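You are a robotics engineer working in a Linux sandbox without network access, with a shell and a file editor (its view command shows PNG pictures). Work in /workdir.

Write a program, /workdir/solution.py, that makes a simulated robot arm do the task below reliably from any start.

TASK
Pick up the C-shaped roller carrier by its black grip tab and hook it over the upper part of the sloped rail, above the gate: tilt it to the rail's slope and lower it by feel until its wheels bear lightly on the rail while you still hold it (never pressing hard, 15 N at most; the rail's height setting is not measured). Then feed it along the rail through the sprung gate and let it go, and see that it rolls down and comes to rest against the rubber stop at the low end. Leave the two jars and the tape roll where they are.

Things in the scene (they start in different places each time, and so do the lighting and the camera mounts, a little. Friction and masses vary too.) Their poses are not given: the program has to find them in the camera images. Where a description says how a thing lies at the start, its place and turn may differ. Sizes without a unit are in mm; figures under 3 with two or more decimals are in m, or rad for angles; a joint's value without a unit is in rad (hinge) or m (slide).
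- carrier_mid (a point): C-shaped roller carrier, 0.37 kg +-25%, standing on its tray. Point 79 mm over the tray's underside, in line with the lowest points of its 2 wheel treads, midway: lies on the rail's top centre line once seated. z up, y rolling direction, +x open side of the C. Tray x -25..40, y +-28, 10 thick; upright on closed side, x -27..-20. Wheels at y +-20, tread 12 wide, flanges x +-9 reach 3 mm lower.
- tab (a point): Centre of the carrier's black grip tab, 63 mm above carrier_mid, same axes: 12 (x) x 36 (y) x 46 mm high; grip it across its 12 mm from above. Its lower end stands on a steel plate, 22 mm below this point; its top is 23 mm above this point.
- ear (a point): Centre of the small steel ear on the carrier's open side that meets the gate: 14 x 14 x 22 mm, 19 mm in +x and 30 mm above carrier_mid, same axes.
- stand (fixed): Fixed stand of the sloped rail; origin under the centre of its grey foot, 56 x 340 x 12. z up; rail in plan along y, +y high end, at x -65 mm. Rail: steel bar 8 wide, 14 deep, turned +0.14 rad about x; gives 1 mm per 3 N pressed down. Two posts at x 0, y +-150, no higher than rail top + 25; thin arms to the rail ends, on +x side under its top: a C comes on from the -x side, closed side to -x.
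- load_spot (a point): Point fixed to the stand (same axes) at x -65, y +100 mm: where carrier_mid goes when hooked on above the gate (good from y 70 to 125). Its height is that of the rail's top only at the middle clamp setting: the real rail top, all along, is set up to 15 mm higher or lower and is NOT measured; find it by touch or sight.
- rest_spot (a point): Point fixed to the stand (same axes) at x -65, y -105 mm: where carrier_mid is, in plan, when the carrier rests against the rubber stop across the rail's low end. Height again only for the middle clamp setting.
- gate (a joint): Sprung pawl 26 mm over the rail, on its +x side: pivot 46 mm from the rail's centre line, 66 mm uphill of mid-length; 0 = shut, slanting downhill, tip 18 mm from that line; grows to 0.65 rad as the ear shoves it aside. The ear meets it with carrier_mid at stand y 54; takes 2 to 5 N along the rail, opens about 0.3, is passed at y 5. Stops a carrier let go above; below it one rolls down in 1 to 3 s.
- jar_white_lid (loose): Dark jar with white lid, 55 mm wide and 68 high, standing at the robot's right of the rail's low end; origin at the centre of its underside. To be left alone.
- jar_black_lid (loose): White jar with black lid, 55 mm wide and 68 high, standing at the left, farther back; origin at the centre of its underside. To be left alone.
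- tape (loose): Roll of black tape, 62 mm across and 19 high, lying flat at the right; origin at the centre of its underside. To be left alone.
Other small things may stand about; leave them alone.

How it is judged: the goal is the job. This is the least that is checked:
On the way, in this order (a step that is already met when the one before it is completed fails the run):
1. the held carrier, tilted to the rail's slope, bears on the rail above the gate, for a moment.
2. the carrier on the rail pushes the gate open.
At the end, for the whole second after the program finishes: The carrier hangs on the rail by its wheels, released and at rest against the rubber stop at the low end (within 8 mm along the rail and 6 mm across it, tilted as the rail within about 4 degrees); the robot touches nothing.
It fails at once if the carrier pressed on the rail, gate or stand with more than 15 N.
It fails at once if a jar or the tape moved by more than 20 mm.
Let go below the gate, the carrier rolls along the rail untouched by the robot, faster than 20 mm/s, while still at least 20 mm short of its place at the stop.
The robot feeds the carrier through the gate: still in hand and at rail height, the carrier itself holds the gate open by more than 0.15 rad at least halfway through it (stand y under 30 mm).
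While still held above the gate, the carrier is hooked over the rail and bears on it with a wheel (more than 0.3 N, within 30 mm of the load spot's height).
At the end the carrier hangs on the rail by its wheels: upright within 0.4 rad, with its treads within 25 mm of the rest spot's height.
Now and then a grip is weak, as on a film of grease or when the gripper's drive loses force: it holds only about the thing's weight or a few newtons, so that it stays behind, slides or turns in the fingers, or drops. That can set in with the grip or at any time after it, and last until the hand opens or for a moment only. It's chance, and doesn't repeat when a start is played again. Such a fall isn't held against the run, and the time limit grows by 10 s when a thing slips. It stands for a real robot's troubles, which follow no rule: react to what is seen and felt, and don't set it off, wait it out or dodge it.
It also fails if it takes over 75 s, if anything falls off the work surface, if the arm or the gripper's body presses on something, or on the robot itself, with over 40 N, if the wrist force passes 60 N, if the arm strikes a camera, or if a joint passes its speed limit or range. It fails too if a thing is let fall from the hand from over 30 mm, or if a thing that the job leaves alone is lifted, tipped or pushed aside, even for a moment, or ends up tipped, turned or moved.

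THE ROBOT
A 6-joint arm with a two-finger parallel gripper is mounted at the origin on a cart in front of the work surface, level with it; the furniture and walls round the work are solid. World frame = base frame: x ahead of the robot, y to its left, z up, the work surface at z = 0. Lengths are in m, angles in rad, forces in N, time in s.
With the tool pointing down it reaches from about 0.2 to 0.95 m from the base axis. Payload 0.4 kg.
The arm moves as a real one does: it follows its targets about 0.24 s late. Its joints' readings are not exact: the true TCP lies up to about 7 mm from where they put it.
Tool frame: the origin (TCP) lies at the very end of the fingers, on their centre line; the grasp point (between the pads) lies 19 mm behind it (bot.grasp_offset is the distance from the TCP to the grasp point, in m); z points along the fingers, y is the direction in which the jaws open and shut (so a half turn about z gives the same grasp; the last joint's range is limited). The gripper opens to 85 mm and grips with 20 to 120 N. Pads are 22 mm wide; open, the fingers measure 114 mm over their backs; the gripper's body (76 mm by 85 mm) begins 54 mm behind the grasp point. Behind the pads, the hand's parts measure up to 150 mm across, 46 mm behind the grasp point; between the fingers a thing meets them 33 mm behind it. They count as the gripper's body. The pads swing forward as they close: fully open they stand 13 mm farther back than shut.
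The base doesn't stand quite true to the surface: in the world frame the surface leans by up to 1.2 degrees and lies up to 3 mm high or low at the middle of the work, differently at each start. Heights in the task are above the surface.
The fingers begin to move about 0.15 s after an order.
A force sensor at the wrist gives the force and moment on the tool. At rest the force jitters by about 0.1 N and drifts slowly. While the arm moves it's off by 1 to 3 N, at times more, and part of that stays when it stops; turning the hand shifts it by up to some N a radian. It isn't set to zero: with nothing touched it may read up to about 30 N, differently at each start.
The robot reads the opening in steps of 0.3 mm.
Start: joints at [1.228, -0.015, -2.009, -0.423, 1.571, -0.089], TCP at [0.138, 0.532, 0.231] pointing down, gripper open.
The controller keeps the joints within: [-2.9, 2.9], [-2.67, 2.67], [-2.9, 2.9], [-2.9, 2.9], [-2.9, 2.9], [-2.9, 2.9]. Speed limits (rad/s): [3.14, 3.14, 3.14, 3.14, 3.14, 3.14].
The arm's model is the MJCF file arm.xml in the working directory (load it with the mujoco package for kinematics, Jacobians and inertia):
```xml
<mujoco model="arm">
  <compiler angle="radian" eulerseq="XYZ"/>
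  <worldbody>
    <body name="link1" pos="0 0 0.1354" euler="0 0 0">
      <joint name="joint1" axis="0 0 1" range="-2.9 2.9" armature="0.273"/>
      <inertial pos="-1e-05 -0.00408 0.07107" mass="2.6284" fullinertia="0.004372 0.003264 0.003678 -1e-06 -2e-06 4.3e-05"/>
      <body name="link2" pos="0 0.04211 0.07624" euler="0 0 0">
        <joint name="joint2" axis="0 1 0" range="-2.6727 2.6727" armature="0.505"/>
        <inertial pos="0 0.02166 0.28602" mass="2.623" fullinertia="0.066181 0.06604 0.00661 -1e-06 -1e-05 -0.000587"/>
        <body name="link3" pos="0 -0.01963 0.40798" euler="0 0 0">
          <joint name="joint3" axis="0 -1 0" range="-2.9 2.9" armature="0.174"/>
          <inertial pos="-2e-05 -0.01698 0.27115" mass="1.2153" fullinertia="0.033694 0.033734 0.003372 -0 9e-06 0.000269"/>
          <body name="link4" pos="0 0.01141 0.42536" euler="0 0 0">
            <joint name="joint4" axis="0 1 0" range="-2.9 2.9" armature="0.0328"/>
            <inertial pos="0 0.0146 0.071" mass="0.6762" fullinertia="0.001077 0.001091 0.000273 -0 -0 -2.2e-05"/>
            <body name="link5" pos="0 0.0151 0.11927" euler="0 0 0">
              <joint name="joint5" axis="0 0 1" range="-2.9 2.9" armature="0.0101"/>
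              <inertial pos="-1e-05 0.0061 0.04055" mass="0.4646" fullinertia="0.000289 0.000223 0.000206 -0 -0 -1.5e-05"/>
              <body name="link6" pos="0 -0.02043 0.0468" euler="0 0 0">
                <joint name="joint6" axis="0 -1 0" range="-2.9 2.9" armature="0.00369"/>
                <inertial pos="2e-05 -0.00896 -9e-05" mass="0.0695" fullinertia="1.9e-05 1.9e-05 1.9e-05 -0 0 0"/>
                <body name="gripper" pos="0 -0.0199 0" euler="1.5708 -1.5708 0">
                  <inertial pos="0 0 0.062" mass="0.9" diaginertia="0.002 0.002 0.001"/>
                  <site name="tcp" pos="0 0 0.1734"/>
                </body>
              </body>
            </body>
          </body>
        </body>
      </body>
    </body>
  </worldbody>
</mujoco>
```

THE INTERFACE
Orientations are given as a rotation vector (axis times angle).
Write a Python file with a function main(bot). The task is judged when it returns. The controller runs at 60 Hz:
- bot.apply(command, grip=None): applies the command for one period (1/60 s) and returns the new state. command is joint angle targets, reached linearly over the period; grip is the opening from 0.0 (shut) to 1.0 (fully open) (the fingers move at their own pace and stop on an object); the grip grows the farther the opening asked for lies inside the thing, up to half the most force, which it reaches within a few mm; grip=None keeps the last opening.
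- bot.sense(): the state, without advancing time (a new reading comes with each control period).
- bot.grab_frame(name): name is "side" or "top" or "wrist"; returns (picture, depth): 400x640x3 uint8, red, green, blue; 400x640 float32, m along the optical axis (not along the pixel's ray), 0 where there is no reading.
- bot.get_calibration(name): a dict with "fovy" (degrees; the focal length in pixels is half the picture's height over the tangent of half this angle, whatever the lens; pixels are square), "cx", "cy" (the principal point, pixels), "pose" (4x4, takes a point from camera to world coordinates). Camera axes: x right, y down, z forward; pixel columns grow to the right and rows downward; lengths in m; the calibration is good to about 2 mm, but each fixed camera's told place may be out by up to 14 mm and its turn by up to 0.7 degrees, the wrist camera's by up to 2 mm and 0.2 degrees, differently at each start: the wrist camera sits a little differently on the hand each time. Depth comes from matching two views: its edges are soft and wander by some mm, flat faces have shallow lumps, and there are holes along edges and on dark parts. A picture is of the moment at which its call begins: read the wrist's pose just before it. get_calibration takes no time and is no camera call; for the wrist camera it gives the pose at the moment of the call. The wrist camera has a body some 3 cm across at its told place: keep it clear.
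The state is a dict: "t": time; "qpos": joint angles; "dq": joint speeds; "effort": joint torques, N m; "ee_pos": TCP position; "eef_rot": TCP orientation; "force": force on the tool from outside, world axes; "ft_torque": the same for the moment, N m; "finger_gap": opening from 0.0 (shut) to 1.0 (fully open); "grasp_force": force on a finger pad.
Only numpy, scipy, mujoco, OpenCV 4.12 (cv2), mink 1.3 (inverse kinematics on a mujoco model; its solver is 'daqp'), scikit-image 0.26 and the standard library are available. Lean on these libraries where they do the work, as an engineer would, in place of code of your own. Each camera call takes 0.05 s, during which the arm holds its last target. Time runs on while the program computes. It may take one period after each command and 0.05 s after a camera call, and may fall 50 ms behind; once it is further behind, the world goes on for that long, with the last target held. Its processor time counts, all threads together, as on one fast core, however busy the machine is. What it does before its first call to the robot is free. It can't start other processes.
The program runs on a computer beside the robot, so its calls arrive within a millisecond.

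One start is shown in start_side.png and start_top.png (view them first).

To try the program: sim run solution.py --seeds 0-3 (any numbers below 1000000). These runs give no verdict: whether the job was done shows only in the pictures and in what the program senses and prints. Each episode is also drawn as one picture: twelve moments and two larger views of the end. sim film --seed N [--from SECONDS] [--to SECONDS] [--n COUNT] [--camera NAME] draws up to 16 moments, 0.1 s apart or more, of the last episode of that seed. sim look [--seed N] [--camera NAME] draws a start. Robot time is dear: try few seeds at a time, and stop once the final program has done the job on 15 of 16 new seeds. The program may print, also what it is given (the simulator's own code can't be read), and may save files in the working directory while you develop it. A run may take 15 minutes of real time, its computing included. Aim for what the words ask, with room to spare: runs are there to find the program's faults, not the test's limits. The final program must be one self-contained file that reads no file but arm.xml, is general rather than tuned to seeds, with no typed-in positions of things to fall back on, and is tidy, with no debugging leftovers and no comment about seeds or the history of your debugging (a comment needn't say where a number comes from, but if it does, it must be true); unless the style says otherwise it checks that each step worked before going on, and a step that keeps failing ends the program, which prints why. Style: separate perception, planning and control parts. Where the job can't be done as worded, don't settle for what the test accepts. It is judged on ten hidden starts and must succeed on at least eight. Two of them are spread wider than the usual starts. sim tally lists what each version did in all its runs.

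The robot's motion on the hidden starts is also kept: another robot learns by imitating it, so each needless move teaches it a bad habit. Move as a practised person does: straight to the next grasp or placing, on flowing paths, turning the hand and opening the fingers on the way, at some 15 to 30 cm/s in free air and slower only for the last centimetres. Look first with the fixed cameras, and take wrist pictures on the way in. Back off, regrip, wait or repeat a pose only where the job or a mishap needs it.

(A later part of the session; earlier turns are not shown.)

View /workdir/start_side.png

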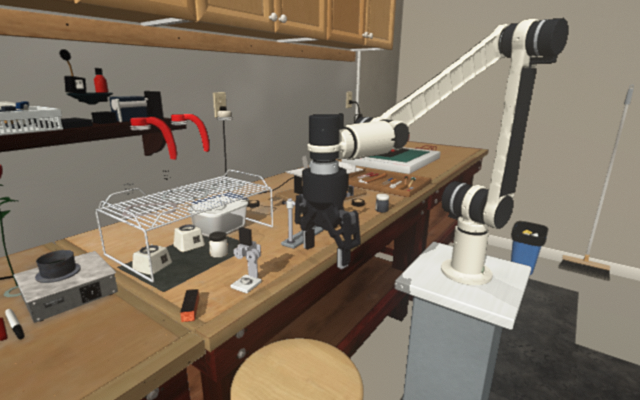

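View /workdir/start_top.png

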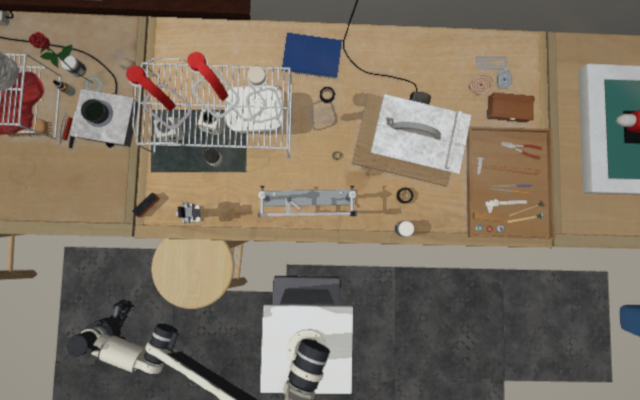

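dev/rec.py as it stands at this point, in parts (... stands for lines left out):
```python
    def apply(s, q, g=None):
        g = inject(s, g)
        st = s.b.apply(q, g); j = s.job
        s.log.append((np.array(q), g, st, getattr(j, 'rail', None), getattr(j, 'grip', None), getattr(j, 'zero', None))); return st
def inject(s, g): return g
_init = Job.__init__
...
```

```bash
cd /workdir; cat > solution.py <<'E'
"""Hook the roller carrier on the sloped rail, feed it through the gate and let it roll to the stop.

Perception  fits shape models of the carrier and the rail to depth pictures.
Planning    chooses grips and builds tool paths out of overlapping smooth strokes.
Control     streams those paths to the arm and keeps the wheels on the rail by feel.
Job         runs the steps in order, checks each one and recovers from a weak grip.

Frames: the carrier's has its origin at carrier_mid. The rail's has its origin on the top centre
line at mid-length, y uphill along the rail, z square to its top and +x towards the posts.
A "grip" is the tool's pose in the carrier's frame.
"""
from dataclasses import dataclass

import cv2
import mujoco
import numpy as np
from scipy import fft, ndimage
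from scipy.spatial import cKDTree
from scipy.spatial.transform import Rotation

cv2.setNumThreads(1)

MM = 1e-3
UP = np.array([0.0, 0.0, 1.0])

TRAY_DROP = 79 * MM        # carrier_mid above the tray's underside
TAB_CENTRE = 63 * MM       # above carrier_mid
TAB_TOP = 86 * MM
SLOPE = 0.14
RAIL_HEIGHT = 0.136        # above the surface at mid-length, roughly; starts the fit
GATE_PASSED_Y = 5 * MM     # carrier_mid along the rail
REST_Y = -106 * MM


# ======================================================================================
# Geometry
# ======================================================================================

def pose(position=(0, 0, 0), rotvec=(0, 0, 0)):
    T = np.eye(4)
    T[:3, :3] = Rotation.from_rotvec(rotvec).as_matrix()
    T[:3, 3] = position
    return T


def turn_about(centre, rotvec):
    return pose(centre, rotvec) @ pose(-np.asarray(centre))


def to_local(T, points):
    return (points - T[:3, 3]) @ T[:3, :3]


def to_world(T, points):
    return np.asarray(points) @ T[:3, :3].T + T[:3, 3]


def difference(A, B):
    """Distance and angle between two poses."""
    return np.linalg.norm(B[:3, 3] - A[:3, 3]), Rotation.from_matrix(A[:3, :3].T @ B[:3, :3]).magnitude()


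def swing(a, b):
    """Rotation vector of the shortest turn from unit vector a to unit vector b."""
    return np.cross(a, b) / np.sinc(np.arccos(np.clip(a @ b, -0.999, 1)) / np.pi)


def righted(T, up):
    """The pose turned about its origin until its z axis points along `up`."""
    return turn_about(T[:3, 3], swing(T[:3, 2], up)) @ T


def wrap(angle):
    return (angle + np.pi) % (2 * np.pi) - np.pi


def thin(points, count):
    return points[::max(1, int(np.ceil(len(points) / count)))]


# ======================================================================================
# Perception
# ======================================================================================

class Shape:
    """A rigid body made of boxes and rods (given in mm), kept as a signed distance grid."""

    def __init__(self, boxes, rods, cell, margin=24):
        corners = np.array([np.transpose(b) for b in boxes] + [r[:2] for r in rods], float).reshape(-1, 3)
        low, high = corners.min(0) - margin, corners.max(0) + margin
        grid = np.stack(np.meshgrid(*[np.arange(a, b, cell) for a, b in zip(low, high)], indexing="ij"), -1)
        distance = np.full(grid.shape[:3], np.inf)
        for box in boxes:
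            excess = np.abs(grid - np.mean(box, 1)) - np.ptp(box, axis=1) / 2
            distance = np.minimum(distance, self._signed(excess))
        for start, end, radius in rods:
            axis = np.subtract(end, start)
            length = np.linalg.norm(axis)
            offset = grid - np.add(start, end) / 2
            along = offset @ axis / length
            across = np.sqrt(np.maximum((offset ** 2).sum(-1) - along ** 2, 0))
            excess = np.stack([np.abs(along) - length / 2, across - radius], -1)
            distance = np.minimum(distance, self._signed(excess))
        self.low, self.cell, self.size = low * MM, cell * MM, np.array(distance.shape)
        self.field = np.stack([distance * MM, *np.gradient(distance, cell)], -1).astype(np.float32).reshape(-1, 4)

    @staticmethod
    def _signed(excess):
        return np.linalg.norm(np.maximum(excess, 0), axis=-1) + np.minimum(excess.max(-1), 0)

    def distance(self, local):
        """Signed distance and outward normal at points given in the body's frame."""
        place = (local - self.low) / self.cell
        index = np.clip(np.rint(place), 0, self.size - 1).astype(int)
        sample = self.field[(index[..., 0] * self.size[1] + index[..., 1]) * self.size[2] + index[..., 2]]
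        normal = sample[..., 1:]
        return sample[..., 0] + ((place - index) * normal).sum(-1) * self.cell, normal

    def fit(self, points, eye, guesses, freedom, scales):
        """Robust Gauss-Newton fit, from each guess, to points seen from `eye`.

        `freedom` damps the steps along and about the body's own x, y and z (0 locks one);
        `scales` is the outlier distance of each iteration. Returns the poses and the share of
        the points that each of them explains.
        """
        poses = np.array(guesses, float).reshape(-1, 4, 4)
        damping = np.diag(1 / (np.square(freedom) + 1e-16))
        for scale in scales:
            local, distance, normal, facing = self._match(points, eye, poses)
            weight = facing / (1 + (distance / scale) ** 2) ** 2 / scale ** 2
            jacobian = np.concatenate([normal, np.cross(local, normal)], -1)
            weighted = (jacobian * weight[..., None]).transpose(0, 2, 1)
            step = np.linalg.solve(weighted @ jacobian + damping, weighted @ distance[..., None])[..., 0]
            poses[:, :3, 3] += (poses[:, :3, :3] @ step[:, :3, None])[..., 0]
            poses[:, :3, :3] = poses[:, :3, :3] @ Rotation.from_rotvec(step[:, 3:]).as_matrix()
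        _, distance, _, facing = self._match(points, eye, poses)
        return poses, (facing * np.exp(-0.5 * (distance / scales[-1]) ** 2)).mean(1)

    def locate(self, points, eye, guesses, freedom, least_share=0.5):
        """The best fit to wrist-camera points, first coarsely and then finely; None if it is poor."""
        if len(points) < 60:
            return None
        poses, shares = self.fit(thin(points, 200), eye, guesses, freedom, np.geomspace(0.008, 0.002, 7))
        poses, shares = self.fit(thin(points, 900), eye, poses[shares.argmax()], freedom, [0.0015] * 4)
        #D print("      share", len(points), shares.round(2))
        return poses[0] if shares[0] > least_share else None

    def _match(self, points, eye, poses):
        local = (np.vstack([points, eye]) - poses[:, None, :3, 3]) @ poses[:, :3, :3]
        local, sight = local[:, :-1], local[:, -1:] - local[:, :-1]
        distance, normal = self.distance(local)
        facing = (sight * normal).sum(-1) > -0.2 * np.linalg.norm(sight, axis=-1)
        return local, distance, normal, facing


CARRIER = Shape(
    boxes=[((-6, 6), (-18, 18), (40, 86)),          # tab
           ((-27, 13), (-14, 14), (34, 41)),        # plate
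           ((12, 26), (-7, 7), (19, 41)),           # ear
           ((-27, -20), (-28, 28), (4, 35)),        # axle block
           ((-27, -20), (-13, 13), (-72, 10)),      # upright
           ((-25, 40), (-28, 28), (-79, -69))],     # tray
    rods=[rod for y in (-20, 20) for rod in (
        ((-6, y, 13), (6, y, 13), 13),              # tread
        ((-9, y, 13), (-6, y, 13), 16),             # flanges
        ((6, y, 13), (9, y, 13), 16),
        ((-29, y, 13), (0, y, 13), 3))]             # axle
    + [((3, 0, -69), (3, 0, -60), 14)],             # knob on the tray
    cell=1.0)

RAIL = Shape(
    boxes=[((-4, 4), (-155, 155), (-14, 0)),        # bar
           ((-8, 8), (-152, -141), (-6, 24)),       # rubber stop
           ((-5, 5), (153, 158), (0, 17)),          # pin at the high end
           ((4, 52), (60, 72), (-13, -6))],         # gate bracket
    rods=[((46, 66, -6), (46, 66, 36), 6.5),        # gate pivot
          ((46, 66, 26), (18, 32, 26), 4)]          # pawl
    + [rod for y in (-152, 151) for rod in (
        ((4, y, -10), (90, y, -10), 4),             # arm
        ((65, y - 2, -22), (65, y, -5), 11))],      # clamp
    cell=1.5)


@dataclass
class View:
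    """A depth picture as world points, without the smeared readings along edges."""
    points: np.ndarray
    eye: np.ndarray

    @classmethod
    def of(cls, depth, calibration, row_step=1):
        focal = depth.shape[0] / 2 / np.tan(np.radians(calibration["fovy"]) / 2)
        kernel = np.ones((3, 3), np.uint8)
        spread = cv2.dilate(depth, kernel) - cv2.erode(np.where(depth > 0, depth, np.float32(99)), kernel)
        rows, cols = np.nonzero(((depth > 0) & (spread < 0.04 * depth))[::row_step])
        rows = rows * row_step
        z = depth[rows, cols]
        local = np.column_stack([(cols - calibration["cx"]) * z / focal, (rows - calibration["cy"]) * z / focal, z])
        return cls(to_world(calibration["pose"], local), calibration["pose"][:3, 3])

    def without_hand(self, tool):
        x, y, z = to_local(tool, self.points).T
        return View(self.points[(z > 0.003) | (np.abs(x) > 0.045) | (np.abs(y) > 0.085)], self.eye)

    def near(self, centre, radius):
        offset = self.points - centre
        return self.points[np.einsum("ij,ij->i", offset, offset) < radius ** 2]


def fit_surface(points):
    """Frame of the work surface (z = height above it, x and y as the world's), or None."""
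    radius = np.hypot(points[:, 0], points[:, 1])
    points = thin(points[(np.abs(points[:, 2]) < 0.05) & (radius > 0.3) & (radius < 0.95)], 3000)
    if len(points) < 300:
        return None
    terms = np.column_stack([points[:, :2], np.ones(len(points))])
    plane = np.array([0, 0, np.median(points[:, 2])])
    for scale in (0.01, 0.006, 0.004, 0.003, 0.002, 0.002):
        weight = 1 / (1 + ((points[:, 2] - terms @ plane) / scale) ** 2)
        plane = np.linalg.lstsq(terms * weight[:, None], points[:, 2] * weight, rcond=None)[0]
    return pose((0, 0, plane[2]), (plane[1], -plane[0], 0))


class PlanMap:
    """Points in the surface's frame, sorted into a raster that covers the arm's reach."""
    CELL = 0.008
    CORNER = np.array([-0.1, -0.95])
    SIZE = (144, 240)

    def __init__(self, local):
        index = np.rint((local[:, :2] - self.CORNER) / self.CELL).astype(int)
        inside = ((index >= 0) & (index < self.SIZE)).all(1)
        self.points, self.index = local[inside], tuple(index[inside].T)

    def layer(self, low, high):
        """True in the cells that hold a point between these heights."""
        chosen = (self.points[:, 2] > low) & (self.points[:, 2] < high)
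        image = np.zeros(self.SIZE, bool)
        image[self.index[0][chosen], self.index[1][chosen]] = True
        return image

    def blobs(self, low, high):
        """The separate things that reach between these heights, each as its points."""
        labels, _ = ndimage.label(ndimage.binary_dilation(self.layer(low, high)), np.ones((3, 3)))
        chosen = (self.points[:, 2] > low) & (self.points[:, 2] < high)
        points, labels = self.points[chosen], labels[self.index][chosen]
        return [points[labels == label] for label in np.unique(labels)]


def stand_templates():
    """For each turn of the stand: the spectra of the plans of its raised parts and of its foot."""
    x, y = np.meshgrid(*[fft.fftfreq(n) * n * PlanMap.CELL for n in PlanMap.SIZE], indexing="ij")
    templates = []
    for yaw in np.radians(np.arange(-180, 180, 4)):
        u, v = x * np.cos(yaw) + y * np.sin(yaw), y * np.cos(yaw) - x * np.sin(yaw)
        gap = np.min([RAIL.distance(np.stack([u, v, np.full_like(u, z)], -1))[0] for z in (-0.01, 0.026)], 0)
        body = (u > -0.04) & (u < 0.125) & (np.abs(v) < 0.18)
        foot = (np.abs(u - 0.065) < 0.028) & (np.abs(v) < 0.17)
        parts, clear, beside = body & (gap < 0.005), body & (gap > 0.014), body & ~foot
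        patterns = [parts / parts.sum() - 3 * clear / clear.sum(), (foot / foot.sum() - beside / beside.sum()) / 2]
        templates.append((yaw, fft.rfft2(np.float32(patterns)).conj()))
    return templates


STAND_TEMPLATES = stand_templates()


def at_rail(points, rail):
    """Which points lie in the space that the rail and its fittings take up."""
    x, y, z = to_local(rail, points).T
    return (x > -0.025) & (x < 0.1) & (np.abs(y) < 0.175) & (z > -0.035) & (z < 0.055)


def stand_distance(points, rail):
    """Distance of points from the rail, its fittings and the posts; at most 24 mm."""
    local = to_local(rail, points)
    x, y, z = local.T
    posts = np.hypot(x - 0.065, np.abs(y * np.cos(SLOPE) - z * np.sin(SLOPE)) - 0.15) - 0.008
    distance = np.where(z < 0.045, np.minimum(posts, 0.024), 0.024)
    close = (np.abs(local - (0.04, 0, 0.01)) < (0.07, 0.18, 0.05)).all(1)
    distance[close] = np.minimum(distance[close], RAIL.distance(local[close])[0])
    return distance


def find_rail(top, surface):
    """Rail frame from the top camera, or None: match the stand's plan, then fit its raised parts."""
    plan = PlanMap(to_local(surface, top.points))
    layers = fft.rfft2(np.float32([plan.layer(0.085, 0.21), plan.layer(0.008, 0.02)]))
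    matches = []
    for yaw, spectra in STAND_TEMPLATES:
        score = fft.irfft2((layers * spectra).sum(0))
        cell = np.unravel_index(score.argmax(), score.shape)
        matches.append((score[cell], yaw, cell))
    best_share, best = 0.4, None
    for _, yaw, cell in sorted(matches, reverse=True)[:4]:
        guess = surface @ pose((*(plan.CORNER + np.multiply(cell, plan.CELL)), RAIL_HEIGHT), yaw * UP)
        guess = guess @ pose(rotvec=(SLOPE, 0, 0))
        points = top.near(guess[:3, 3], 0.21)
        points = thin(points[at_rail(points, guess)], 300)
        if len(points) < 80:
            continue
        poses, shares = RAIL.fit(points, top.eye, [guess @ pose(z * UP) for z in (-0.012, 0, 0.012)],
                                 (0.01, 0.01, 0.01, 0, 0, 0.05), np.geomspace(0.012, 0.004, 8))
        #D print("   stand", np.round(_, 2), cell, np.degrees(yaw).round(), shares.max().round(2))
        if shares.max() > best_share:
            best_share, best = shares.max(), poses[shares.argmax()]
    return best


def find_carrier(top, side, surface, rail):
    """Standing carrier from the fixed cameras, or None: the lone tall thing that its shape fits best."""
    turns = [pose(rotvec=yaw * UP) for yaw in np.radians(np.arange(0, 360, 15))]
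    freedom, scales = (0.01, 0.01, 0.005, 0, 0, 0.02), np.geomspace(0.012, 0.004, 7)

    def side_shares(guess):
        points = side.near(guess[:3, 3], 0.12)
        local = to_local(guess, points[~at_rail(points, rail)])
        local = local[(np.hypot(local[:, 0], local[:, 1]) < 0.07) & (local[:, 2] > -0.05)]
        if len(local) < 60:
            return 0
        tab = local[local[:, 2] > local[:, 2].max() - 0.03].mean(0)
        shifted = guess @ pose((*tab[:2], local[:, 2].max() - TAB_TOP))
        return CARRIER.fit(to_world(guess, thin(local, 200)), side.eye, shifted @ turns, freedom, scales)[1]

    best_score, best = 0, None
    for blob in PlanMap(to_local(surface, top.points[~at_rail(top.points, rail)])).blobs(0.085, 0.3):
        if len(blob) < 40 or np.ptp(blob[:, :2], axis=0).max() > 0.11 or not 0.135 < blob[:, 2].max() < 0.19:
            continue
        crown = blob[blob[:, 2] > blob[:, 2].max() - 0.015].mean(0)
        if not 0.25 < np.hypot(*crown[:2]) < 0.95:
            continue
        guess = surface @ pose((*crown[:2], TRAY_DROP))
        poses, shares = CARRIER.fit(to_world(surface, blob), top.eye, guess @ turns, freedom, scales)
        shares = shares + side_shares(guess)
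        score = shares.max() * np.sqrt(len(blob))
        if score > best_score:
            best_score, best = score, poses[shares.argmax()]
    return best


def track_standing(view, guess, rail, search):
    """Standing carrier in a wrist picture, or None. With `search`, the guess may be centimetres out."""
    reach = 0.03 if search else 0.008
    points = view.near(guess[:3, 3], 0.1 + reach)
    x, y, z = to_local(guess, points).T
    points = points[(np.hypot(x, y) < 0.045 + reach) & (z > -0.072 + reach) & (z < 0.09 + reach)]
    points = points[stand_distance(points, rail) > reach / 2]
    local = to_local(guess, points)
    tab = local[local[:, 2] > TAB_TOP - 0.025]
    if len(tab) < 40:
        return None
    guesses = [guess]
    if search:
        crown = tab[tab[:, 2] > np.percentile(tab[:, 2], 95) - 0.004].mean(0)
        guesses = [guess @ pose(crown - TAB_TOP * UP, yaw * UP) for yaw in np.radians(np.arange(0, 360, 30))]
    return CARRIER.locate(points, view.eye, guesses, (0.01, 0.01, 0.01, 0, 0, 0.2), least_share=0.6)


def track_held(view, tool, grip, rail):
    """The grip as a wrist picture shows it, or None. The tab can slide along the pads and turn on them."""
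    guess = tool @ np.linalg.inv(grip)
    points = view.near(guess[:3, 3], 0.14)
    points = points[stand_distance(points, rail) > 0.006]
    gap = CARRIER.distance(to_local(guess, points))[0]
    jaw = np.abs(np.rint(grip[:3, 1]))
    freedom = np.r_[0.01 - 0.008 * jaw, 0.1 * jaw]
    carrier = CARRIER.locate(points[gap < 0.015], view.eye, guess, freedom, least_share=0.7)
    if carrier is None:
        guesses = [guess @ pose(-drop * UP) @ turn_about(TAB_CENTRE * UP, angle * jaw)
                   for drop in (0, 0.012, 0.024, 0.036) for angle in (-0.3, 0, 0.3)]
        carrier = CARRIER.locate(points[(gap < 0.04) & (points[:, 2] > 0.03)], view.eye, guesses, freedom)
    return None if carrier is None else np.linalg.inv(carrier) @ tool


def track_rail(view, guess, carrier):
    """Rail frame from a wrist picture, or None if too little of it shows."""
    points = view.near(guess[:3, 3], 0.19)
    points = points[at_rail(points, guess) & (to_local(guess, points)[:, 0] < 0.05)]
    points = points[CARRIER.distance(to_local(carrier, points))[0] > 0.005]
    guesses = [guess @ pose((x, y, 0)) for x in (-0.01, 0, 0.01) for y in (-0.006, 0.006)]
    rail = RAIL.locate(points, view.eye, guesses, (0.01, 0.002, 0.01, 0, 0, 0))
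    if rail is None:
        return None
    for _ in range(3):      # the middle of the top face gives the line more finely than the shape does
        x, y, z = to_local(rail, points).T
        top = (np.abs(x) < 0.007) & (np.abs(z) < 0.002) & (np.abs(y) < 0.138) & (np.abs(y - 0.066) > 0.012)
        if top.sum() < 60 or np.ptp(y[top]) < 0.04:
            return None
        x, y, z = x[top], y[top], z[top]
        along = y - y.mean()
        yaw, pitch = np.array([-x @ along, z @ along]) / (along @ along + len(y) * 0.008 ** 2)
        rail = rail @ pose((x.mean(), y.mean(), np.median(z)), (pitch, 0, yaw)) @ pose((0, -y.mean(), 0))
    #D print("   rail", len(y), (np.array([y.min(), y.max()])*1e3).round(), (to_local(guess@pose((0,.1,0)), to_world(rail,(0,.1,0)))*1e3).round(1), np.degrees(Rotation.from_matrix((guess.T@rail)[:3,:3] if 0 else guess[:3,:3].T@rail[:3,:3]).as_rotvec()).round(2))
    return rail


def track_hanging(view, rail):
    """Carrier hanging anywhere on the rail in a wrist picture, or None."""
    points = view.near(rail[:3, 3], 0.2)
    x, y, z = to_local(rail, points).T
    points = points[(np.abs(x) < 0.035) & (z > 0.006) & (z < 0.1)]
    points = points[stand_distance(points, rail) > 0.005]
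    if len(points) < 60:
        return None
    middle = np.median(to_local(rail, points)[:, 1])
    guesses = [rail @ pose((0, middle + y, 0)) for y in np.arange(-0.03, 0.031, 0.01)]
    return CARRIER.locate(points, view.eye, guesses, (0.002, 0.01, 0.003, 0.003, 0.02, 0.003))


def find_fallen(view, surface, rail):
    """Carrier standing or lying on the surface anywhere in a wrist picture, or None."""
    points = view.points[stand_distance(view.points, rail) > 0.008]
    attitudes = [((0, 0, 0), TRAY_DROP), ((np.pi / 2, 0, 0), 0.033), ((-np.pi / 2, 0, 0), 0.033),
                 ((0, -np.pi / 2, 0), 0.027), ((0, np.pi / 2, 0), 0.03)]
    found = []
    for blob in PlanMap(to_local(surface, points)).blobs(0.016, 0.19):
        if len(blob) < 150 or not 0.04 < np.ptp(blob[:, :2], axis=0).max() < 0.22:
            continue
        middle = np.percentile(blob[:, :2], (2, 98), axis=0).mean(0)
        guesses = [surface @ pose((*middle, height), yaw * UP) @ pose(rotvec=rotvec)
                   for rotvec, height in attitudes for yaw in np.radians(np.arange(0, 360, 20))]
        points = to_world(surface, blob)
        poses, shares = CARRIER.fit(thin(points, 200), view.eye, guesses,
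                                    (0.01, 0.01, 0.01, 0.05, 0.05, 0.05), np.geomspace(0.02, 0.002, 12))
        carrier = CARRIER.locate(points, view.eye, poses[shares.argmax()], (0.01, 0.01, 0.01, 0.1, 0.1, 0.1), 0.6)
        if carrier is not None:
            local = to_local(carrier, points)
            if (local[:, 2] > 0.05).sum() > 20 and (local[:, 2] < 0.04).sum() > 60:
                found.append((shares.max(), carrier))
    return max(found, key=lambda item: item[0])[1] if found else None


class Surroundings:
    """What the top camera saw besides the carrier: things to keep clear of, and bare surface."""

    def __init__(self, local, carrier_place):
        own = np.linalg.norm(local[:, :2] - carrier_place[:2], axis=1) < 0.055
        local = local.copy()
        local[own, 2] = 0
        plan = PlanMap(local)
        self.things = plan.points[(plan.points[:, 2] > 0.015) & (plan.points[:, 2] < 0.6)]
        bare = ndimage.binary_closing(plan.layer(-0.012, 0.012), iterations=3) & ~plan.layer(0.012, 0.3)
        room = np.minimum(ndimage.distance_transform_edt(bare) * plan.CELL - 0.06,
                          ndimage.distance_transform_edt(~plan.layer(0.085, 0.5)) * plan.CELL - 0.1)
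        self.spots = np.vstack([np.argwhere(room > 0) * plan.CELL + plan.CORNER, carrier_place[:2]])

    def free_spot(self, place):
        """The nearest place with room to stand the carrier."""
        return self.spots[np.linalg.norm(self.spots - place[:2], axis=1).argmin()]

    def tallest_between(self, a, b):
        """Height of the tallest low thing near the line between two places."""
        line = np.linspace(a[:2], b[:2], 12)
        close = cKDTree(line).query(self.things[:, :2], distance_upper_bound=0.08)[0] < 0.08
        return self.things[close & (self.things[:, 2] < 0.075), 2].max(initial=0)

    def clearance(self, local):
        """Distance from each point to the things, taken as solid down to the surface."""
        things = self.things[np.linalg.norm(self.things[:, :2] - local[:, :2].mean(0), axis=1) < 0.35]
        offset = local[:, None] - thin(things, 2000)
        offset[..., 2] = np.maximum(offset[..., 2], 0)
        return np.minimum(np.linalg.norm(offset, axis=-1).min(1, initial=1), local[:, 2])


# ======================================================================================
# Planning
# ======================================================================================

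TCP_ON_TAB = 46 * MM       # fingertips above carrier_mid: 5 mm clear of the plate
LOAD_Y = 100 * MM          # along the rail: where the carrier is hooked on
RELEASE_Y = -12 * MM       # and where it is let go, past the gate
STANDOFF = np.array([-33 * MM, LOAD_Y, 24 * MM])    # beside the rail, which is level with the C's mouth
HOVER = np.array([0, LOAD_Y, 8 * MM])               # over the rail, flanges clear of it
TRAVEL_SPEED = 0.22        # mean, m/s
TURN_SPEED = 1.6           # mean, rad/s
WRIST_RANGE = 2.75
POINT_DOWN = np.diag([1.0, -1.0, -1.0])
SHIFT = np.array([1, 1, 1, 0, 0, 0])

CARRIER_OUTLINE = np.array([(x, y, z) for xs, ys, zs in (
    ((-25, 8, 40), (-28, 0, 28), (-79, -69)), ((-27,), (-13, 13), (-55, -40, -25, -10)),
    ((-27, -9, 9), (-36, -20, 0, 20, 36), (-3, 13, 30)), ((26,), (0,), (19, 41)), ((3,), (0,), (-58,)))
    for x in xs for y in ys for z in zs]) * MM

# The hand, camera and wrist as spheres in the tool's frame: x, y, z, radius.
HAND_SPHERES = np.array([(0, -28, -15, 14), (0, 28, -15, 14), (0, -45, -65, 25), (0, 45, -65, 25),
                         (0, 0, -110, 48), (71, 25, -143, 25), (0, 0, -190, 50)]) * MM


def tool_pose(vector):
    """Tool pose from (x, y, z, tilt about x, tilt about y, yaw)."""
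    T = pose(vector[:3], (vector[3], vector[4], 0)) @ pose(rotvec=vector[5] * UP)
    T[:3, :3] = T[:3, :3] @ POINT_DOWN
    return T


def tool_vector(T):
    """Inverse of tool_pose, with the yaw unwrapped to suit the last joint."""
    tilt = swing(UP, -T[:3, 2])
    heading = Rotation.from_rotvec(-tilt).apply(T[:3, 0])
    middle = neutral_yaw(T[:3, 3])
    return np.r_[T[:3, 3], tilt[:2], middle + wrap(np.arctan2(heading[1], heading[0]) - middle)]


def neutral_yaw(position):
    """Tool yaw at which the last joint is at the middle of its range."""
    return np.arctan2(position[1], position[0]) - np.arcsin(0.049 / max(np.hypot(*position[:2]), 0.1))


def travel_time(step):
    return 0.3 + max(np.linalg.norm(step[:3]) / TRAVEL_SPEED, np.linalg.norm(step[3:]) / TURN_SPEED)


def wrist_cost(current, tools):
    """How far the wrist turns on its way through these tool poses; huge beyond its range."""
    vectors = [tool_vector(tool) for tool in tools]
    excess = sum(max(0, abs(v[5] - neutral_yaw(v)) - WRIST_RANGE) for v in vectors)
    return np.abs(np.diff([current[5]] + [v[5] for v in vectors])).sum() + 100 * excess


def choose_grip(current, carrier, rail):
    """Of the two grips from above, the one that reaches the rail with less turning."""
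    grips = [tool_pose([0, 0, TCP_ON_TAB, 0, 0, yaw]) for yaw in (np.pi / 2, -np.pi / 2)]
    return min(grips, key=lambda grip: wrist_cost(current, [carrier @ grip, rail @ pose(HOVER) @ grip]))


def choose_righting_grip(current, carrier, surface, surroundings):
    """A slanted grip on the tab of a lying carrier that can also set it upright; None if there is no room."""
    rise = carrier[:3, :3].T @ surface[:3, 2]
    upright = righted(carrier, surface[:3, 2])
    jaw = np.eye(3)[np.abs(rise[:2]).argmin()]
    towards_top = np.sign(np.cross(UP, rise) @ jaw)
    options = []
    for slant in (0.6, 0.8, 1.0, 1.2):
        for yaw in np.array([0, np.pi]) + np.pi / 2 * jaw[0]:
            grip = turn_about(0.067 * UP, towards_top * slant * jaw) @ tool_pose([0, 0, 0.055, 0, 0, yaw])
            spheres = to_local(surface, to_world(carrier @ grip, HAND_SPHERES[:, :3]))
            room = (surroundings.clearance(spheres) - HAND_SPHERES[:, 3]).min()
            cost = wrist_cost(current, [carrier @ grip, upright @ grip])
            if room > 0.003 and cost < 15:
                options.append((0.1 * cost + abs(slant - 0.8) - 40 * min(room, 0.02), grip))
    return min(options, key=lambda option: option[0])[1] if options else None


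class Path:
    """A path of tool vectors as a sum of smooth strokes, which may overlap and be added on the move."""

    def __init__(self, start):
        self.start = np.array(start, float)
        self.strokes = []

    @property
    def end(self):
        return self.start + sum(step for step, _, _ in self.strokes)

    @property
    def end_time(self):
        return max((begin + duration for _, begin, duration in self.strokes), default=0)

    def add(self, step, begin, duration):
        self.strokes.append((np.array(step, float), begin, duration))

    def at(self, t):
        return self.start + sum(step * (1 - np.cos(np.pi * min(max((t - begin) / duration, 0), 1))) / 2
                                for step, begin, duration in self.strokes)

    def braked(self, t, duration):
        """A path that takes over at time t and comes to rest within `duration`."""
        step = (self.at(t) - self.at(t - 0.01)) / 0.01 * 4 * duration / np.pi
        path = Path(self.at(t) - step / 2)
        path.add(step, t - duration, 2 * duration)
        return path


def plan_carry(start, grip, rail, hop):
    """Lift by `hop`, then rise, turn and bring the carrier round the rail's high end to the standoff.

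    The stroke along the rail is held back for just as long as it takes to clear the stand.
    """
    step = tool_vector(rail @ pose(STANDOFF) @ grip) - start
    lift = np.r_[0, 0, min(hop, step[2]), 0, 0, 0]
    rise, tilt, turn = (step - lift) * (0, 0, 1, 0, 0, 0), step * (0, 0, 0, 1, 1, 0), step * (0, 0, 0, 0, 0, 1)
    across = np.r_[rail[:2, 0] * min(rail[:2, 0] @ step[:2], 0), 0, 0, 0, 0]
    along = step * (1, 1, 0, 0, 0, 0) - across
    lift_time = 0.35 + lift[2] / 0.12
    begin = 0.65 * lift_time
    shape_time = max(travel_time(turn), travel_time(across + rise), 0.6 * travel_time(step * SHIFT))
    best_clearance, best = -1, None
    for wait in np.arange(0, shape_time + 0.2, 0.2):
        path = Path(start)
        duration = max(shape_time - wait, travel_time(along if wait else along + across), 0.8)
        path.add(lift, 0, lift_time)
        path.add(turn + rise + across, begin, shape_time)
        path.add(along, begin + wait, duration)
        path.add(tilt, begin + wait + duration - 0.8, 0.8)
        outlines = [to_world(tool_pose(path.at(t)) @ np.linalg.inv(grip), CARRIER_OUTLINE)
                    for t in np.arange(lift_time, path.end_time, 0.08)]
        clearance = stand_distance(np.vstack(outlines), rail).min()
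        if clearance > best_clearance + MM:
            best_clearance, best = clearance, path
        if clearance > 0.016:
            break
    #D print("carry plan", wait, best_clearance, best.end_time, hop)
    return best


# ======================================================================================
# Control
# ======================================================================================

DT = 1 / 60
LAG = 0.24                 # the arm behind its targets
CAMERA_TIME = 0.05
FULL_OPENING = 85 * MM
FIRM_GRIP = 35.0           # pad force; less means that the grip has gone weak
BEARING_FORCE = 3.0        # on the rail: somewhat under the carrier's weight
FORCE_GUARD = 9.0          # stop well short of the 15 N allowed


class Arm:
    """Follows a Path one control period at a time and keeps the latest readings."""

    def __init__(self, bot):
        self.model = mujoco.MjModel.from_xml_path("arm.xml")
        self.data = mujoco.MjData(self.model)
        self.bot = bot
        self.state = bot.sense()
        self.joints = self.state["qpos"].copy()
        self.path = Path(tool_vector(self.tool))
        self.clock = 0.0
        self.opening = None
        self.forces = [self.state["force"]]

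    @property
    def tool(self):
        return pose(self.state["ee_pos"], self.state["eef_rot"])

    @property
    def gap(self):
        return self.state["finger_gap"] * FULL_OPENING

    @property
    def firm(self):
        return self.state["grasp_force"] > FIRM_GRIP

    def force(self, seconds):
        """Mean wrist force over the last moments."""
        return np.mean(self.forces[-max(1, round(seconds / DT)):], 0)

    def move(self, tool, duration=None, delay=0.0):
        """Add a stroke that makes the path end at this tool pose. Returns the time at which it ends."""
        step = tool_vector(tool) - self.path.end
        duration = duration or travel_time(step)
        self.path.add(step, self.clock + delay, duration)
        return self.clock + delay + duration

    def shift(self, step, duration, delay=0.0):
        self.path.add(np.r_[step, 0, 0, 0], self.clock + delay, duration)
        return self.clock + delay + duration

    def follow(self, path):
        """Add the strokes of a path planned from time 0. Returns the time at which it ends."""
        for step, begin, duration in path.strokes:
            self.path.add(step, self.clock + begin, duration)
        return self.clock + path.end_time

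    def drift(self, velocity):
        """Displace the whole path at this velocity for one period."""
        self.path.start[:3] += np.multiply(velocity, DT)

    def brake(self, duration=0.15):
        self.path = self.path.braked(self.clock, duration)

    def set_gap(self, gap):
        self.opening = gap / FULL_OPENING

    def step(self):
        self.clock += DT
        self.joints = self._solve(tool_pose(self.path.at(self.clock)))
        self.state = self.bot.apply(self.joints, self.opening)
        self.forces.append(self.state["force"])

    def run_until(self, time, stop=None):
        """Follow the path up to this time. Returns False if `stop` ends it sooner."""
        while self.clock < time:
            self.step()
            if stop is not None and stop():
                return False
        return True

    def look_fixed(self, camera):
        return View.of(self.bot.grab_frame(camera)[1], self.bot.get_calibration(camera))

    def look(self):
        """A wrist picture and the tool's pose in it. The path runs on evenly across the pause."""
        self.clock += CAMERA_TIME / 2
        self.step()
        tool, calibration = self.tool, self.bot.get_calibration("wrist")
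        depth = self.bot.grab_frame("wrist")[1]
        self.clock += CAMERA_TIME / 2
        return View.of(depth, calibration, row_step=3).without_hand(tool), tool

    def _solve(self, target):
        joints, jacobian = self.joints.copy(), np.zeros((6, 6))
        for _ in range(2):
            self.data.qpos[:] = joints
            mujoco.mj_kinematics(self.model, self.data)
            mujoco.mj_comPos(self.model, self.data)
            mujoco.mj_jacSite(self.model, self.data, jacobian[:3], jacobian[3:], 0)
            turn = Rotation.from_matrix(target[:3, :3] @ self.data.site_xmat[0].reshape(3, 3).T).as_rotvec()
            error = np.r_[target[:3, 3] - self.data.site_xpos[0], turn]
            joints += np.linalg.solve(jacobian.T @ jacobian + 1e-5 * np.eye(6), jacobian.T @ error)
        joints = np.clip(joints, self.joints - 0.11, self.joints + 0.11)
        return np.clip(joints, self.model.jnt_range[:, 0] + 0.03, self.model.jnt_range[:, 1] - 0.03)


def rail_following_velocity(force, sideways_error, extra_descent=0.0):
    """Velocity in the rail's frame that keeps the wheels centred and bearing lightly.

    Sideways forces up to what the gate exerts are held against; beyond that the arm gives way.
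    """
    give = force[0] - np.clip(force[0], -4.5, 3.0)
    return np.array([1.0 * MM * give - 1.2 * sideways_error, 0,
                     1.2 * MM * (force[2] - BEARING_FORCE) - extra_descent])


# ======================================================================================
# The job
# ======================================================================================

OPEN_GAP = 38 * MM
ATTEMPTS = 6


class Failure(Exception):
    """A step that cannot be made to work; ends the program."""


class Mishap(Exception):
    """A step that went wrong but can be recovered from."""


class Job:
    def __init__(self, bot):
        self.arm = Arm(bot)
        self.surface = self.surroundings = self.rail = None
        self.carrier = None         # pose while it is not in the hand
        self.grip = None            # as last seen
        self.settled_grip = None    # as seen when it was taken, to measure slip against
        self.free_force = None      # wrist reading with the carrier hanging free in the hand
        self.rail_seen = False      # by the wrist camera
        self.hanging = False        # the carrier is on the rail
        self.seated = False         # it has borne on the rail above the gate while held

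    def run(self):
        self.survey()
        for _ in range(ATTEMPTS):
            try:
                self.attempt()
                return
            except Mishap as mishap:
                print(f"{self.arm.state['t']:.1f} s: {mishap}")
                self.recover()
        raise Failure(f"no success in {ATTEMPTS} attempts")

    def attempt(self):
        if self.hanging:
            self.regrip_on_rail()
        else:
            if not self.standing(self.carrier):
                self.stand_up()
            self.pick()
            self.carry()
            self.seat()
        if self.hanging:
            self.feed()
        self.release()
        self.watch_roll()

    # ---- what is known -----------------------------------------------------------------

    def held(self):
        """The held carrier's pose, from the joints' readings."""
        return self.arm.tool @ np.linalg.inv(self.grip)

    def place(self):
        """The held carrier's place in the rail's frame."""
        return to_local(self.rail, self.held()[:3, 3])

    def tool_for(self, place):
        return self.rail @ pose(place) @ self.grip

    def standing(self, carrier):
        return carrier[:3, 2] @ self.surface[:3, 2] > np.cos(0.25)

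    def contact(self):
        """Force on the held carrier from what it touches, in the rail's axes."""
        return (self.arm.force(0.06) - self.free_force) @ self.rail[:3, :3]

    def emptied(self):
        return self.arm.gap < 7 * MM

    def check_hold(self):
        """Take a wrist picture and update the grip from it. Returns the picture."""
        view, tool = self.arm.look()
        grip = None if self.emptied() else track_held(view, tool, self.grip, self.rail)
        if grip is None:
            raise Mishap("the carrier has left the fingers")
        self.grip = grip
        #D print("t", round(self.arm.state["t"], 2), (self.place()*1e3).round(1), "grip", (grip[:3,3]*1e3).round(1), "slip", np.round(np.multiply(difference(self.settled_grip if self.settled_grip is not None else grip, grip), (1e3,57.3)),1), round(self.arm.state["grasp_force"]))
        return view

    def slipped(self):
        distance, angle = difference(self.settled_grip, self.grip)
        return distance > 3 * MM or angle > 0.05 or not self.arm.firm

    # ---- the steps ---------------------------------------------------------------------

    def survey(self):
        """Find the surface, the rail and the carrier with the fixed cameras."""
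        for _ in range(3):
            top, side = self.arm.look_fixed("top"), self.arm.look_fixed("side")
            self.surface = fit_surface(top.points)
            self.rail = None if self.surface is None else find_rail(top, self.surface)
            self.carrier = None if self.rail is None else find_carrier(top, side, self.surface, self.rail)
            if self.carrier is not None:
                self.top_points = to_local(self.surface, top.points)
                self.top_carrier, self.top_rail = (np.linalg.inv(self.surface) @ T for T in (self.carrier, self.rail))
                return
        raise Failure("the fixed cameras do not show the " + ("stand" if self.rail is None else "carrier"))

    def register_survey(self):
        """Shift all that the top camera saw by its error at the carrier, now seen from close by."""
        error = np.r_[(to_local(self.surface, self.carrier[:3, 3]) - self.top_carrier[:3, 3])[:2], 0]
        self.rail = self.surface @ pose(error) @ self.top_rail
        self.surroundings = Surroundings(self.top_points + error, self.top_carrier[:3, 3] + error)

    def pick(self):
        """Reach over the standing carrier, correcting by wrist pictures on the way, and grip its tab."""
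        arm = self.arm
        self.grip = choose_grip(arm.path.end, self.carrier, self.rail)
        arm.set_gap(OPEN_GAP)
        tcp = to_local(self.carrier @ self.grip, arm.path.end[:3])
        astride = np.abs(tcp[:2]).max() < 0.008 and difference(arm.tool, self.carrier @ self.grip)[1] < 0.3
        height = min(-tcp[2], 0.08) if astride else 0.08
        arrival = arm.move(self.carrier @ pose(height * UP) @ self.grip)
        if not astride:
            arm.run_until(arrival - 0.75)
            self.sight_carrier(arrival + 1.0)
            arm.move(self.carrier @ pose(height * UP) @ self.grip, 0.55)
        delay = 0 if astride else max(arrival - 0.35 - arm.clock, 0.25)
        descent = arm.clock + delay
        arm.move(self.carrier @ self.grip, 0.4 + 8 * abs(height), delay)
        while not astride and arm.clock < descent + 0.1:
            arm.run_until(arm.clock + 0.3)
            seen = track_standing(arm.look()[0], self.carrier, self.rail, search=False)
            if seen is not None:
                self.carrier = seen
                arm.move(self.carrier @ self.grip, 0.4)
        if self.surroundings is None:
            self.register_survey()
        self.close_on_tab()

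    def sight_carrier(self, deadline):
        """Take wrist pictures until one shows the standing carrier."""
        while self.arm.clock < deadline:
            view = self.arm.look()[0]
            surface = fit_surface(view.near(self.carrier[:3, 3], 0.3)) if self.surroundings is None else None
            if surface is not None:
                self.surface = surface
            seen = track_standing(view, righted(self.carrier, self.surface[:3, 2]), self.rail, search=True)
            if seen is not None:
                self.carrier = seen
                return
            self.arm.run_until(self.arm.clock + 0.15)
        raise Mishap("the carrier is not where it was expected")

    def close_on_tab(self):
        """Finish the reach, close the fingers and check that they hold the tab."""
        arm = self.arm
        untouched = arm.force(0.3)
        if not arm.run_until(arm.path.end_time + 0.05, lambda: np.linalg.norm(arm.force(0.06) - untouched) > FORCE_GUARD):
            arm.brake(0.02)
            arm.run_until(arm.shift(-0.05 * arm.tool[:3, 2], 0.6))
            raise Mishap("the fingers met something on the way in")
        arm.set_gap(0)
        arm.run_until(arm.clock + 0.9, lambda: arm.firm)
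        width = (12 if abs(self.grip[0, 1]) > 0.7 else 36) * MM
        self.settled_grip = None
        if not arm.firm or abs(arm.gap - width) > 3 * MM:
            raise Mishap("no firm grip on the tab")
        self.check_hold()
        self.settled_grip = self.grip

    def carry(self):
        """Bring the carrier beside the rail and slide it in over it, watching both on the way."""
        arm = self.arm
        ends = to_local(self.surface, np.array([self.held()[:3, 3], to_world(self.rail, STANDOFF)]))
        hop = max(self.surroundings.tallest_between(ends[0], ends[0] * 0.3 + ends[1] * 0.7) + 0.02, 0.03)
        arrival = arm.follow(plan_carry(arm.path.end, self.grip, self.rail, hop))
        self.carry_until(arrival - 0.2, STANDOFF)
        while not self.rail_seen:
            if arm.clock > arrival + 1.5:
                raise Failure("the wrist camera does not show the rail")
            self.carry_until(arm.clock + 0.15, STANDOFF)
        arm.move(self.tool_for(STANDOFF * (0, 1, 1)), 0.65)
        self.carry_until(arm.move(self.tool_for(HOVER), 0.65, 0.3) - 0.1, HOVER)

    def carry_until(self, time, place):
        """Follow the path up to this time, keeping its end at `place` as the pictures come in.

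        Close to the rail a slipping carrier is still taken on: the rail is its nearest support.
        """
        arm = self.arm
        while arm.clock < time:
            beside_rail = self.rail_seen and self.place()[1] < 0.19
            arm.run_until(min(arm.clock + 0.25, time), lambda: self.emptied() or not (arm.firm or beside_rail))
            view = self.check_hold()
            if self.slipped() and not beside_rail:
                raise Mishap("the grip has gone weak")
            rail = track_rail(view, self.rail, self.held())
            if rail is not None:
                self.rail, self.rail_seen = rail, True
            arm.move(self.tool_for(place), 0.4)

    def seat(self):
        """Lower the carrier by feel until its treads bear on the rail."""
        arm = self.arm
        for sideways in (0, 2.5 * MM, -2.5 * MM):
            if sideways:
                print("the flanges stand on the rail; trying again")
                arm.move(self.tool_for(HOVER), 0.5)
                self.carry_until(arm.clock + 0.7, HOVER + (sideways, 0, 0))
            self.lower_onto_rail(sideways)
            self.check_hold()
            if self.place()[2] < 1.0 * MM:
                #D print("seated", arm.state["t"], (self.place() * 1e3).round(1), self.contact().round(1))
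                self.rail = self.rail @ pose((sideways, 0, 0))
                self.settled_grip = self.grip
                self.hanging = self.seated = True
                return
        raise Mishap("the wheels do not settle on the rail")

    def lower_onto_rail(self, sideways):
        arm = self.arm
        self.free_force = arm.force(0.2)
        deadline, borne = arm.clock + 5, 0
        while borne < 0.25:
            place, force = self.place(), self.contact()
            if arm.clock > deadline or self.emptied() or np.linalg.norm(force) > FORCE_GUARD:
                raise Mishap("the carrier does not come down on the rail as it should")
            if place[2] > 4 * MM and np.linalg.norm(force) < 2:
                self.free_force = arm.force(0.3)
            aimed_height = to_local(self.tool_for(HOVER * (1, 1, 0)), arm.path.end[:3])[2] * -1
            arrived = arm.clock > arm.path.end_time
            velocity = rail_following_velocity(force, (place[0] - sideways) * arrived,
                                               extra_descent=2.0 * max(aimed_height - 1.5 * MM, 0) * (force[2] < 1))
            arm.drift(self.rail[:3, :3] @ velocity)
            arm.step()
            borne = borne + DT if force[2] > BEARING_FORCE / 2 else 0

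    def feed(self):
        """Roll the held carrier down the rail and through the gate."""
        arm = self.arm
        if not self.seated:
            self.roll_to(LOAD_Y - 15 * MM)
            self.seated = True
        self.roll_to(RELEASE_Y)
        self.check_hold()
        place = self.place()
        if place[1] > GATE_PASSED_Y - 5 * MM or np.abs(place[[0, 2]]).max() > 5 * MM:
            raise Mishap("the carrier has not come through the gate on the rail")

    def roll_to(self, y):
        arm = self.arm
        distance = y - self.place()[1]
        end = arm.shift(self.rail[:3, 1] * distance, 0.6 + abs(distance) / 0.052)
        next_look = arm.clock + 0.5
        while arm.clock < end:
            force = self.contact()
            if np.linalg.norm(force) > FORCE_GUARD:
                arm.brake(0.02)
                arm.shift(self.rail[:3, :3] @ force / np.linalg.norm(force) * 3 * MM, 0.2)
                raise Mishap("the carrier meets too much force on the rail")
            arm.drift(self.rail[:3, :3] @ rail_following_velocity(force, self.place()[0]))
            if arm.clock < next_look:
                arm.step()
            else:
                self.check_hold()
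                next_look = arm.clock + 0.45
            if self.slipped() and self.place()[1] > GATE_PASSED_Y - 5 * MM:
                raise Mishap("the grip has gone weak on the rail")

    def release(self):
        """Open the fingers and draw the hand up to where its camera sees the stop."""
        arm = self.arm
        self.let_go()
        camera_uphill = arm.tool[:3, 0] @ self.rail[:3, 1] > 0
        arm.shift(self.rail[:3, :3] @ (0, -0.045 * camera_uphill, 0.075), 0.8)

    def let_go(self):
        self.arm.set_gap(OPEN_GAP if self.arm.gap < 20 * MM else 60 * MM)
        self.arm.run_until(self.arm.clock + 0.3)

    def watch_roll(self):
        self.arm.run_until(self.arm.path.end_time)
        self.carrier = self.await_rest()
        if self.carrier is None:
            raise Mishap("the carrier is not on the rail")
        distance, angle = difference(self.rail @ pose((0, REST_Y, 0)), self.carrier)
        #D print("rest", self.arm.state["t"], (to_local(self.rail, self.carrier[:3,3])*1e3).round(1), np.degrees(Rotation.from_matrix(self.rail[:3,:3].T@self.carrier[:3,:3]).as_rotvec()).round(1))
        if distance > 6 * MM or angle > 0.1:
            raise Mishap("the carrier has come to rest short of the stop or askew")

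    def await_rest(self):
        """The carrier's pose once it hangs still on the rail; None if it is not seen there."""
        deadline, last, misses = self.arm.clock + 7, None, 0
        while self.arm.clock < deadline and misses < 3:
            seen = track_hanging(self.arm.look()[0], self.rail)
            if seen is None:
                misses += 1
            elif last is not None and difference(last, seen)[0] < 1 * MM:
                return seen
            last = seen
            self.arm.run_until(self.arm.clock + 0.25)
        return last

    # ---- recovery ----------------------------------------------------------------------

    def recover(self):
        """Get the carrier out of the hand and at rest, on the surface or on the rail, and find it."""
        arm = self.arm
        arm.brake()
        if arm.opening == 0 and not self.hanging and not self.emptied():
            try:
                self.set_down()
                return
            except Mishap as mishap:
                print(f"{arm.state['t']:.1f} s: {mishap}")
                arm.brake()
        self.let_go()
        self.search()

    def set_down(self):
        """Stand the held carrier on the nearest free spot and let go of it."""
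        arm = self.arm
        self.check_hold()
        here = to_local(self.surface, self.held()[:3, 3])
        if here[2] > TRAY_DROP + 3 * MM or not self.standing(self.held()):
            spot = here[:2] if here[2] < TRAY_DROP + 0.03 and self.standing(self.held()) \
                and np.linalg.norm(self.held()[:2, 3] - self.carrier[:2, 3]) < 0.015 else self.surroundings.free_spot(here)
            self.lower_to(spot)
        self.carrier = righted(self.held(), self.surface[:3, 2])
        self.let_go()
        seen = track_standing(arm.look()[0], self.carrier, self.rail, search=False)
        if seen is not None:
            self.carrier = seen

    def lower_to(self, spot):
        arm = self.arm
        landing = righted(self.held(), self.surface[:3, 2])
        landing[:3, 3] = to_world(self.surface, (*spot, TRAY_DROP + 4 * MM))
        aside = landing.copy()
        aside[2, 3] = max(landing[2, 3], (tool_pose(arm.path.end) @ np.linalg.inv(self.grip))[2, 3])
        duration = arm.move(aside @ self.grip) - arm.clock
        end = arm.move(landing @ self.grip, 0.35 + (aside[2, 3] - landing[2, 3]) / 0.13, max(duration - 0.45, 0))
        carrying = arm.force(0.3)
        while arm.clock < end:
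            if not arm.run_until(min(arm.clock + 0.12, end), lambda: (arm.force(0.06) - carrying)[2] > FORCE_GUARD):
                arm.brake(0.02)
                return
            self.check_hold()
            arm.move(landing @ self.grip, 0.25)
        deadline = arm.clock + 1.2
        while arm.clock < deadline and (arm.force(0.06) - carrying)[2] < 2.5:
            arm.drift(-8 * MM * UP)
            arm.step()

    def search(self):
        """Find the carrier, which is out of the hand, on the rail or on the surface round about."""
        arm = self.arm
        start = arm.path.end
        if self.hanging:
            arm.run_until(arm.shift(self.rail[:3, 2] * max(0.105 - to_local(self.rail, start[:3])[2], 0), 0.6))
        else:
            arm.run_until(arm.move(tool_pose([*start[:2], max(start[2], 0.23), *start[3:]])))
        heading = np.array([np.cos(start[5]), np.sin(start[5])])
        for back in (0, 0.07, 0.16, -0.1):
            if back:
                arm.run_until(arm.move(tool_pose([*(start[:2] - back * heading), 0.27, 0, 0, start[5]])) + LAG)
            view = arm.look()[0]
            self.hanging = self.rail_seen and track_hanging(view, self.rail) is not None
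            self.carrier = self.await_rest() if self.hanging else find_fallen(view, self.surface, self.rail)
            if self.carrier is not None:
                #D print("found", self.hanging, self.carrier.round(3))
                self.seated = self.seated and self.hanging
                return
        raise Failure("the carrier is lost from sight")

    def regrip_on_rail(self):
        """Take the hanging carrier by its tab again, unless it has already run through the gate."""
        arm = self.arm
        y = to_local(self.rail, self.carrier[:3, 3])[1]
        if y < REST_Y + 6 * MM:
            raise Failure("the carrier ran to the stop on its own")
        self.grip = pose((self.grip[0, 3], 0, 0)) @ choose_grip(arm.path.end, self.carrier, self.rail)
        duration = arm.move(self.tool_for((0, y, 0.055))) - arm.clock
        arm.move(self.tool_for((0, y, 0)), 0.8, max(duration - 0.25, 0))
        arm.run_until(arm.path.end_time)
        arm.run_until(arm.clock + LAG)
        self.free_force = arm.force(0.15) - 3.6 * UP
        self.close_on_tab()

    def stand_up(self):
        """Grip a lying carrier's tab at a slant, swing it upright and stand it on the surface."""
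        arm = self.arm
        self.grip = choose_righting_grip(arm.path.end, self.carrier, self.surface, self.surroundings)
        if self.grip is None:
            raise Failure("the carrier lies where the hand cannot reach its tab")
        arm.set_gap(OPEN_GAP if abs(self.grip[0, 1]) > 0.7 else 60 * MM)
        ready = self.carrier @ self.grip @ pose(-0.05 * UP)
        over = ready.copy()
        over[2, 3] = arm.path.end[2]
        duration = arm.move(over) - arm.clock
        arm.run_until(arm.move(ready, delay=max(duration - 0.3, 0)) + LAG)
        seen = find_fallen(arm.look()[0], self.surface, self.rail)
        if seen is not None and difference(seen, self.carrier)[1] < 0.2:
            self.carrier = seen
        arm.move(self.carrier @ self.grip, 0.8)
        self.close_on_tab()
        upright = righted(self.held(), self.surface[:3, 2])
        upright[:3, 3] = to_world(self.held(), TAB_CENTRE * UP)
        upright[2, 3] = self.surface[2, 3] + TRAY_DROP + 0.035
        lift = (upright @ self.grip)[2, 3] - arm.path.end[2]
        arm.shift(lift * UP, 1.3)
        arm.run_until(arm.move(upright @ self.grip, 1.5, 0.3), self.emptied)
        self.set_down()
        arm.run_until(arm.shift(-0.05 * arm.tool[:3, 2] + 0.03 * UP, 0.7) - 0.2)


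def main(bot):
    try:
        Job(bot).run()
        print("done: the carrier hangs on the rail, at rest against the stop")
    except Failure as failure:
        print(f"stopped: {failure}")
E
mv solution.py dev/src.py
sed -i "s/getattr(j, 'zero', None)/getattr(j, 'free_force', None)/" dev/rec.py
cat > dev/mk.sh <<'E'
cd /workdir; grep -v '^ *#D ' dev/src.py > solution.py; (sed 's/#D //' dev/src.py; cat dev/rec.py; cat ${1:-/dev/null}) > dev/run.py
E
sh dev/mk.sh; sim run dev/run.py --seeds 0-1
```

```text
seed 0: ran (1.76 s, 0.16 s of it while the program computed)
  peaks (forces smoothed over 0.04 s; joint_speed as a share of its limit): {'wrist_N': 0.02, 'joint_speed': 0.0}
  printed:
       stand 0.77 (np.int64(77), np.int64(109)) -8.0 0.34
       stand 0.69 (np.int64(77), np.int64(109)) -12.0 0.33
       stand 0.62 (np.int64(76), np.int64(109)) -4.0 0.34
       stand 0.55 (np.int64(77), np.int64(109)) -16.0 0.34
       stand 0.67 (np.int64(76), np.int64(109)) -8.0 0.35
       stand 0.64 (np.int64(77), np.int64(109)) -12.0 0.35
       stand 0.58 (np.int64(76), np.int64(108)) -4.0 0.33
       stand 0.51 (np.int64(77), np.int64(109)) -16.0 0.36
       stand 0.65 (np.int64(77), np.int64(109)) -12.0 0.37
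       stand 0.64 (np.int64(77), np.int64(109)) -8.0 0.35
       stand 0.53 (np.int64(76), np.int64(108)) -4.0 0.35
       stand 0.51 (np.int64(77), np.int64(109)) -16.0 0.36
    stopped: the fixed cameras do not show the stand
    key 79277
seed 1: ran (1.75 s, 0.15 s of it while the program computed)
  peaks (forces smoothed over 0.04 s; joint_speed as a share of its limit): {'wrist_N': 0.01, 'joint_speed': 0.0}
  printed:
       stand 0.65 (np.int64(71), np.int64(117)) 8.0 0.37
       stand 0.62 (np.int64(71), np.int64(118)) 4.0 0.32
       stand 0.55 (np.int64(71), np.int64(117)) 12.0 0.38
       stand 0.5 (np.int64(71), np.int64(118)) 0.0 0.32
       stand 0.74 (np.int64(71), np.int64(117)) 8.0 0.33
       stand 0.67 (np.int64(71), np.int64(117)) 12.0 0.31
       stand 0.66 (np.int64(71), np.int64(117)) 4.0 0.32
       stand 0.52 (np.int64(71), np.int64(118)) 0.0 0.3
       stand 0.76 (np.int64(71), np.int64(117)) 8.0 0.31
       stand 0.69 (np.int64(71), np.int64(118)) 4.0 0.26
       stand 0.68 (np.int64(71), np.int64(117)) 12.0 0.3
       stand 0.54 (np.int64(71), np.int64(118)) 0.0 0.26
    stopped: the fixed cameras do not show the stand
    key 10587
2 run
```

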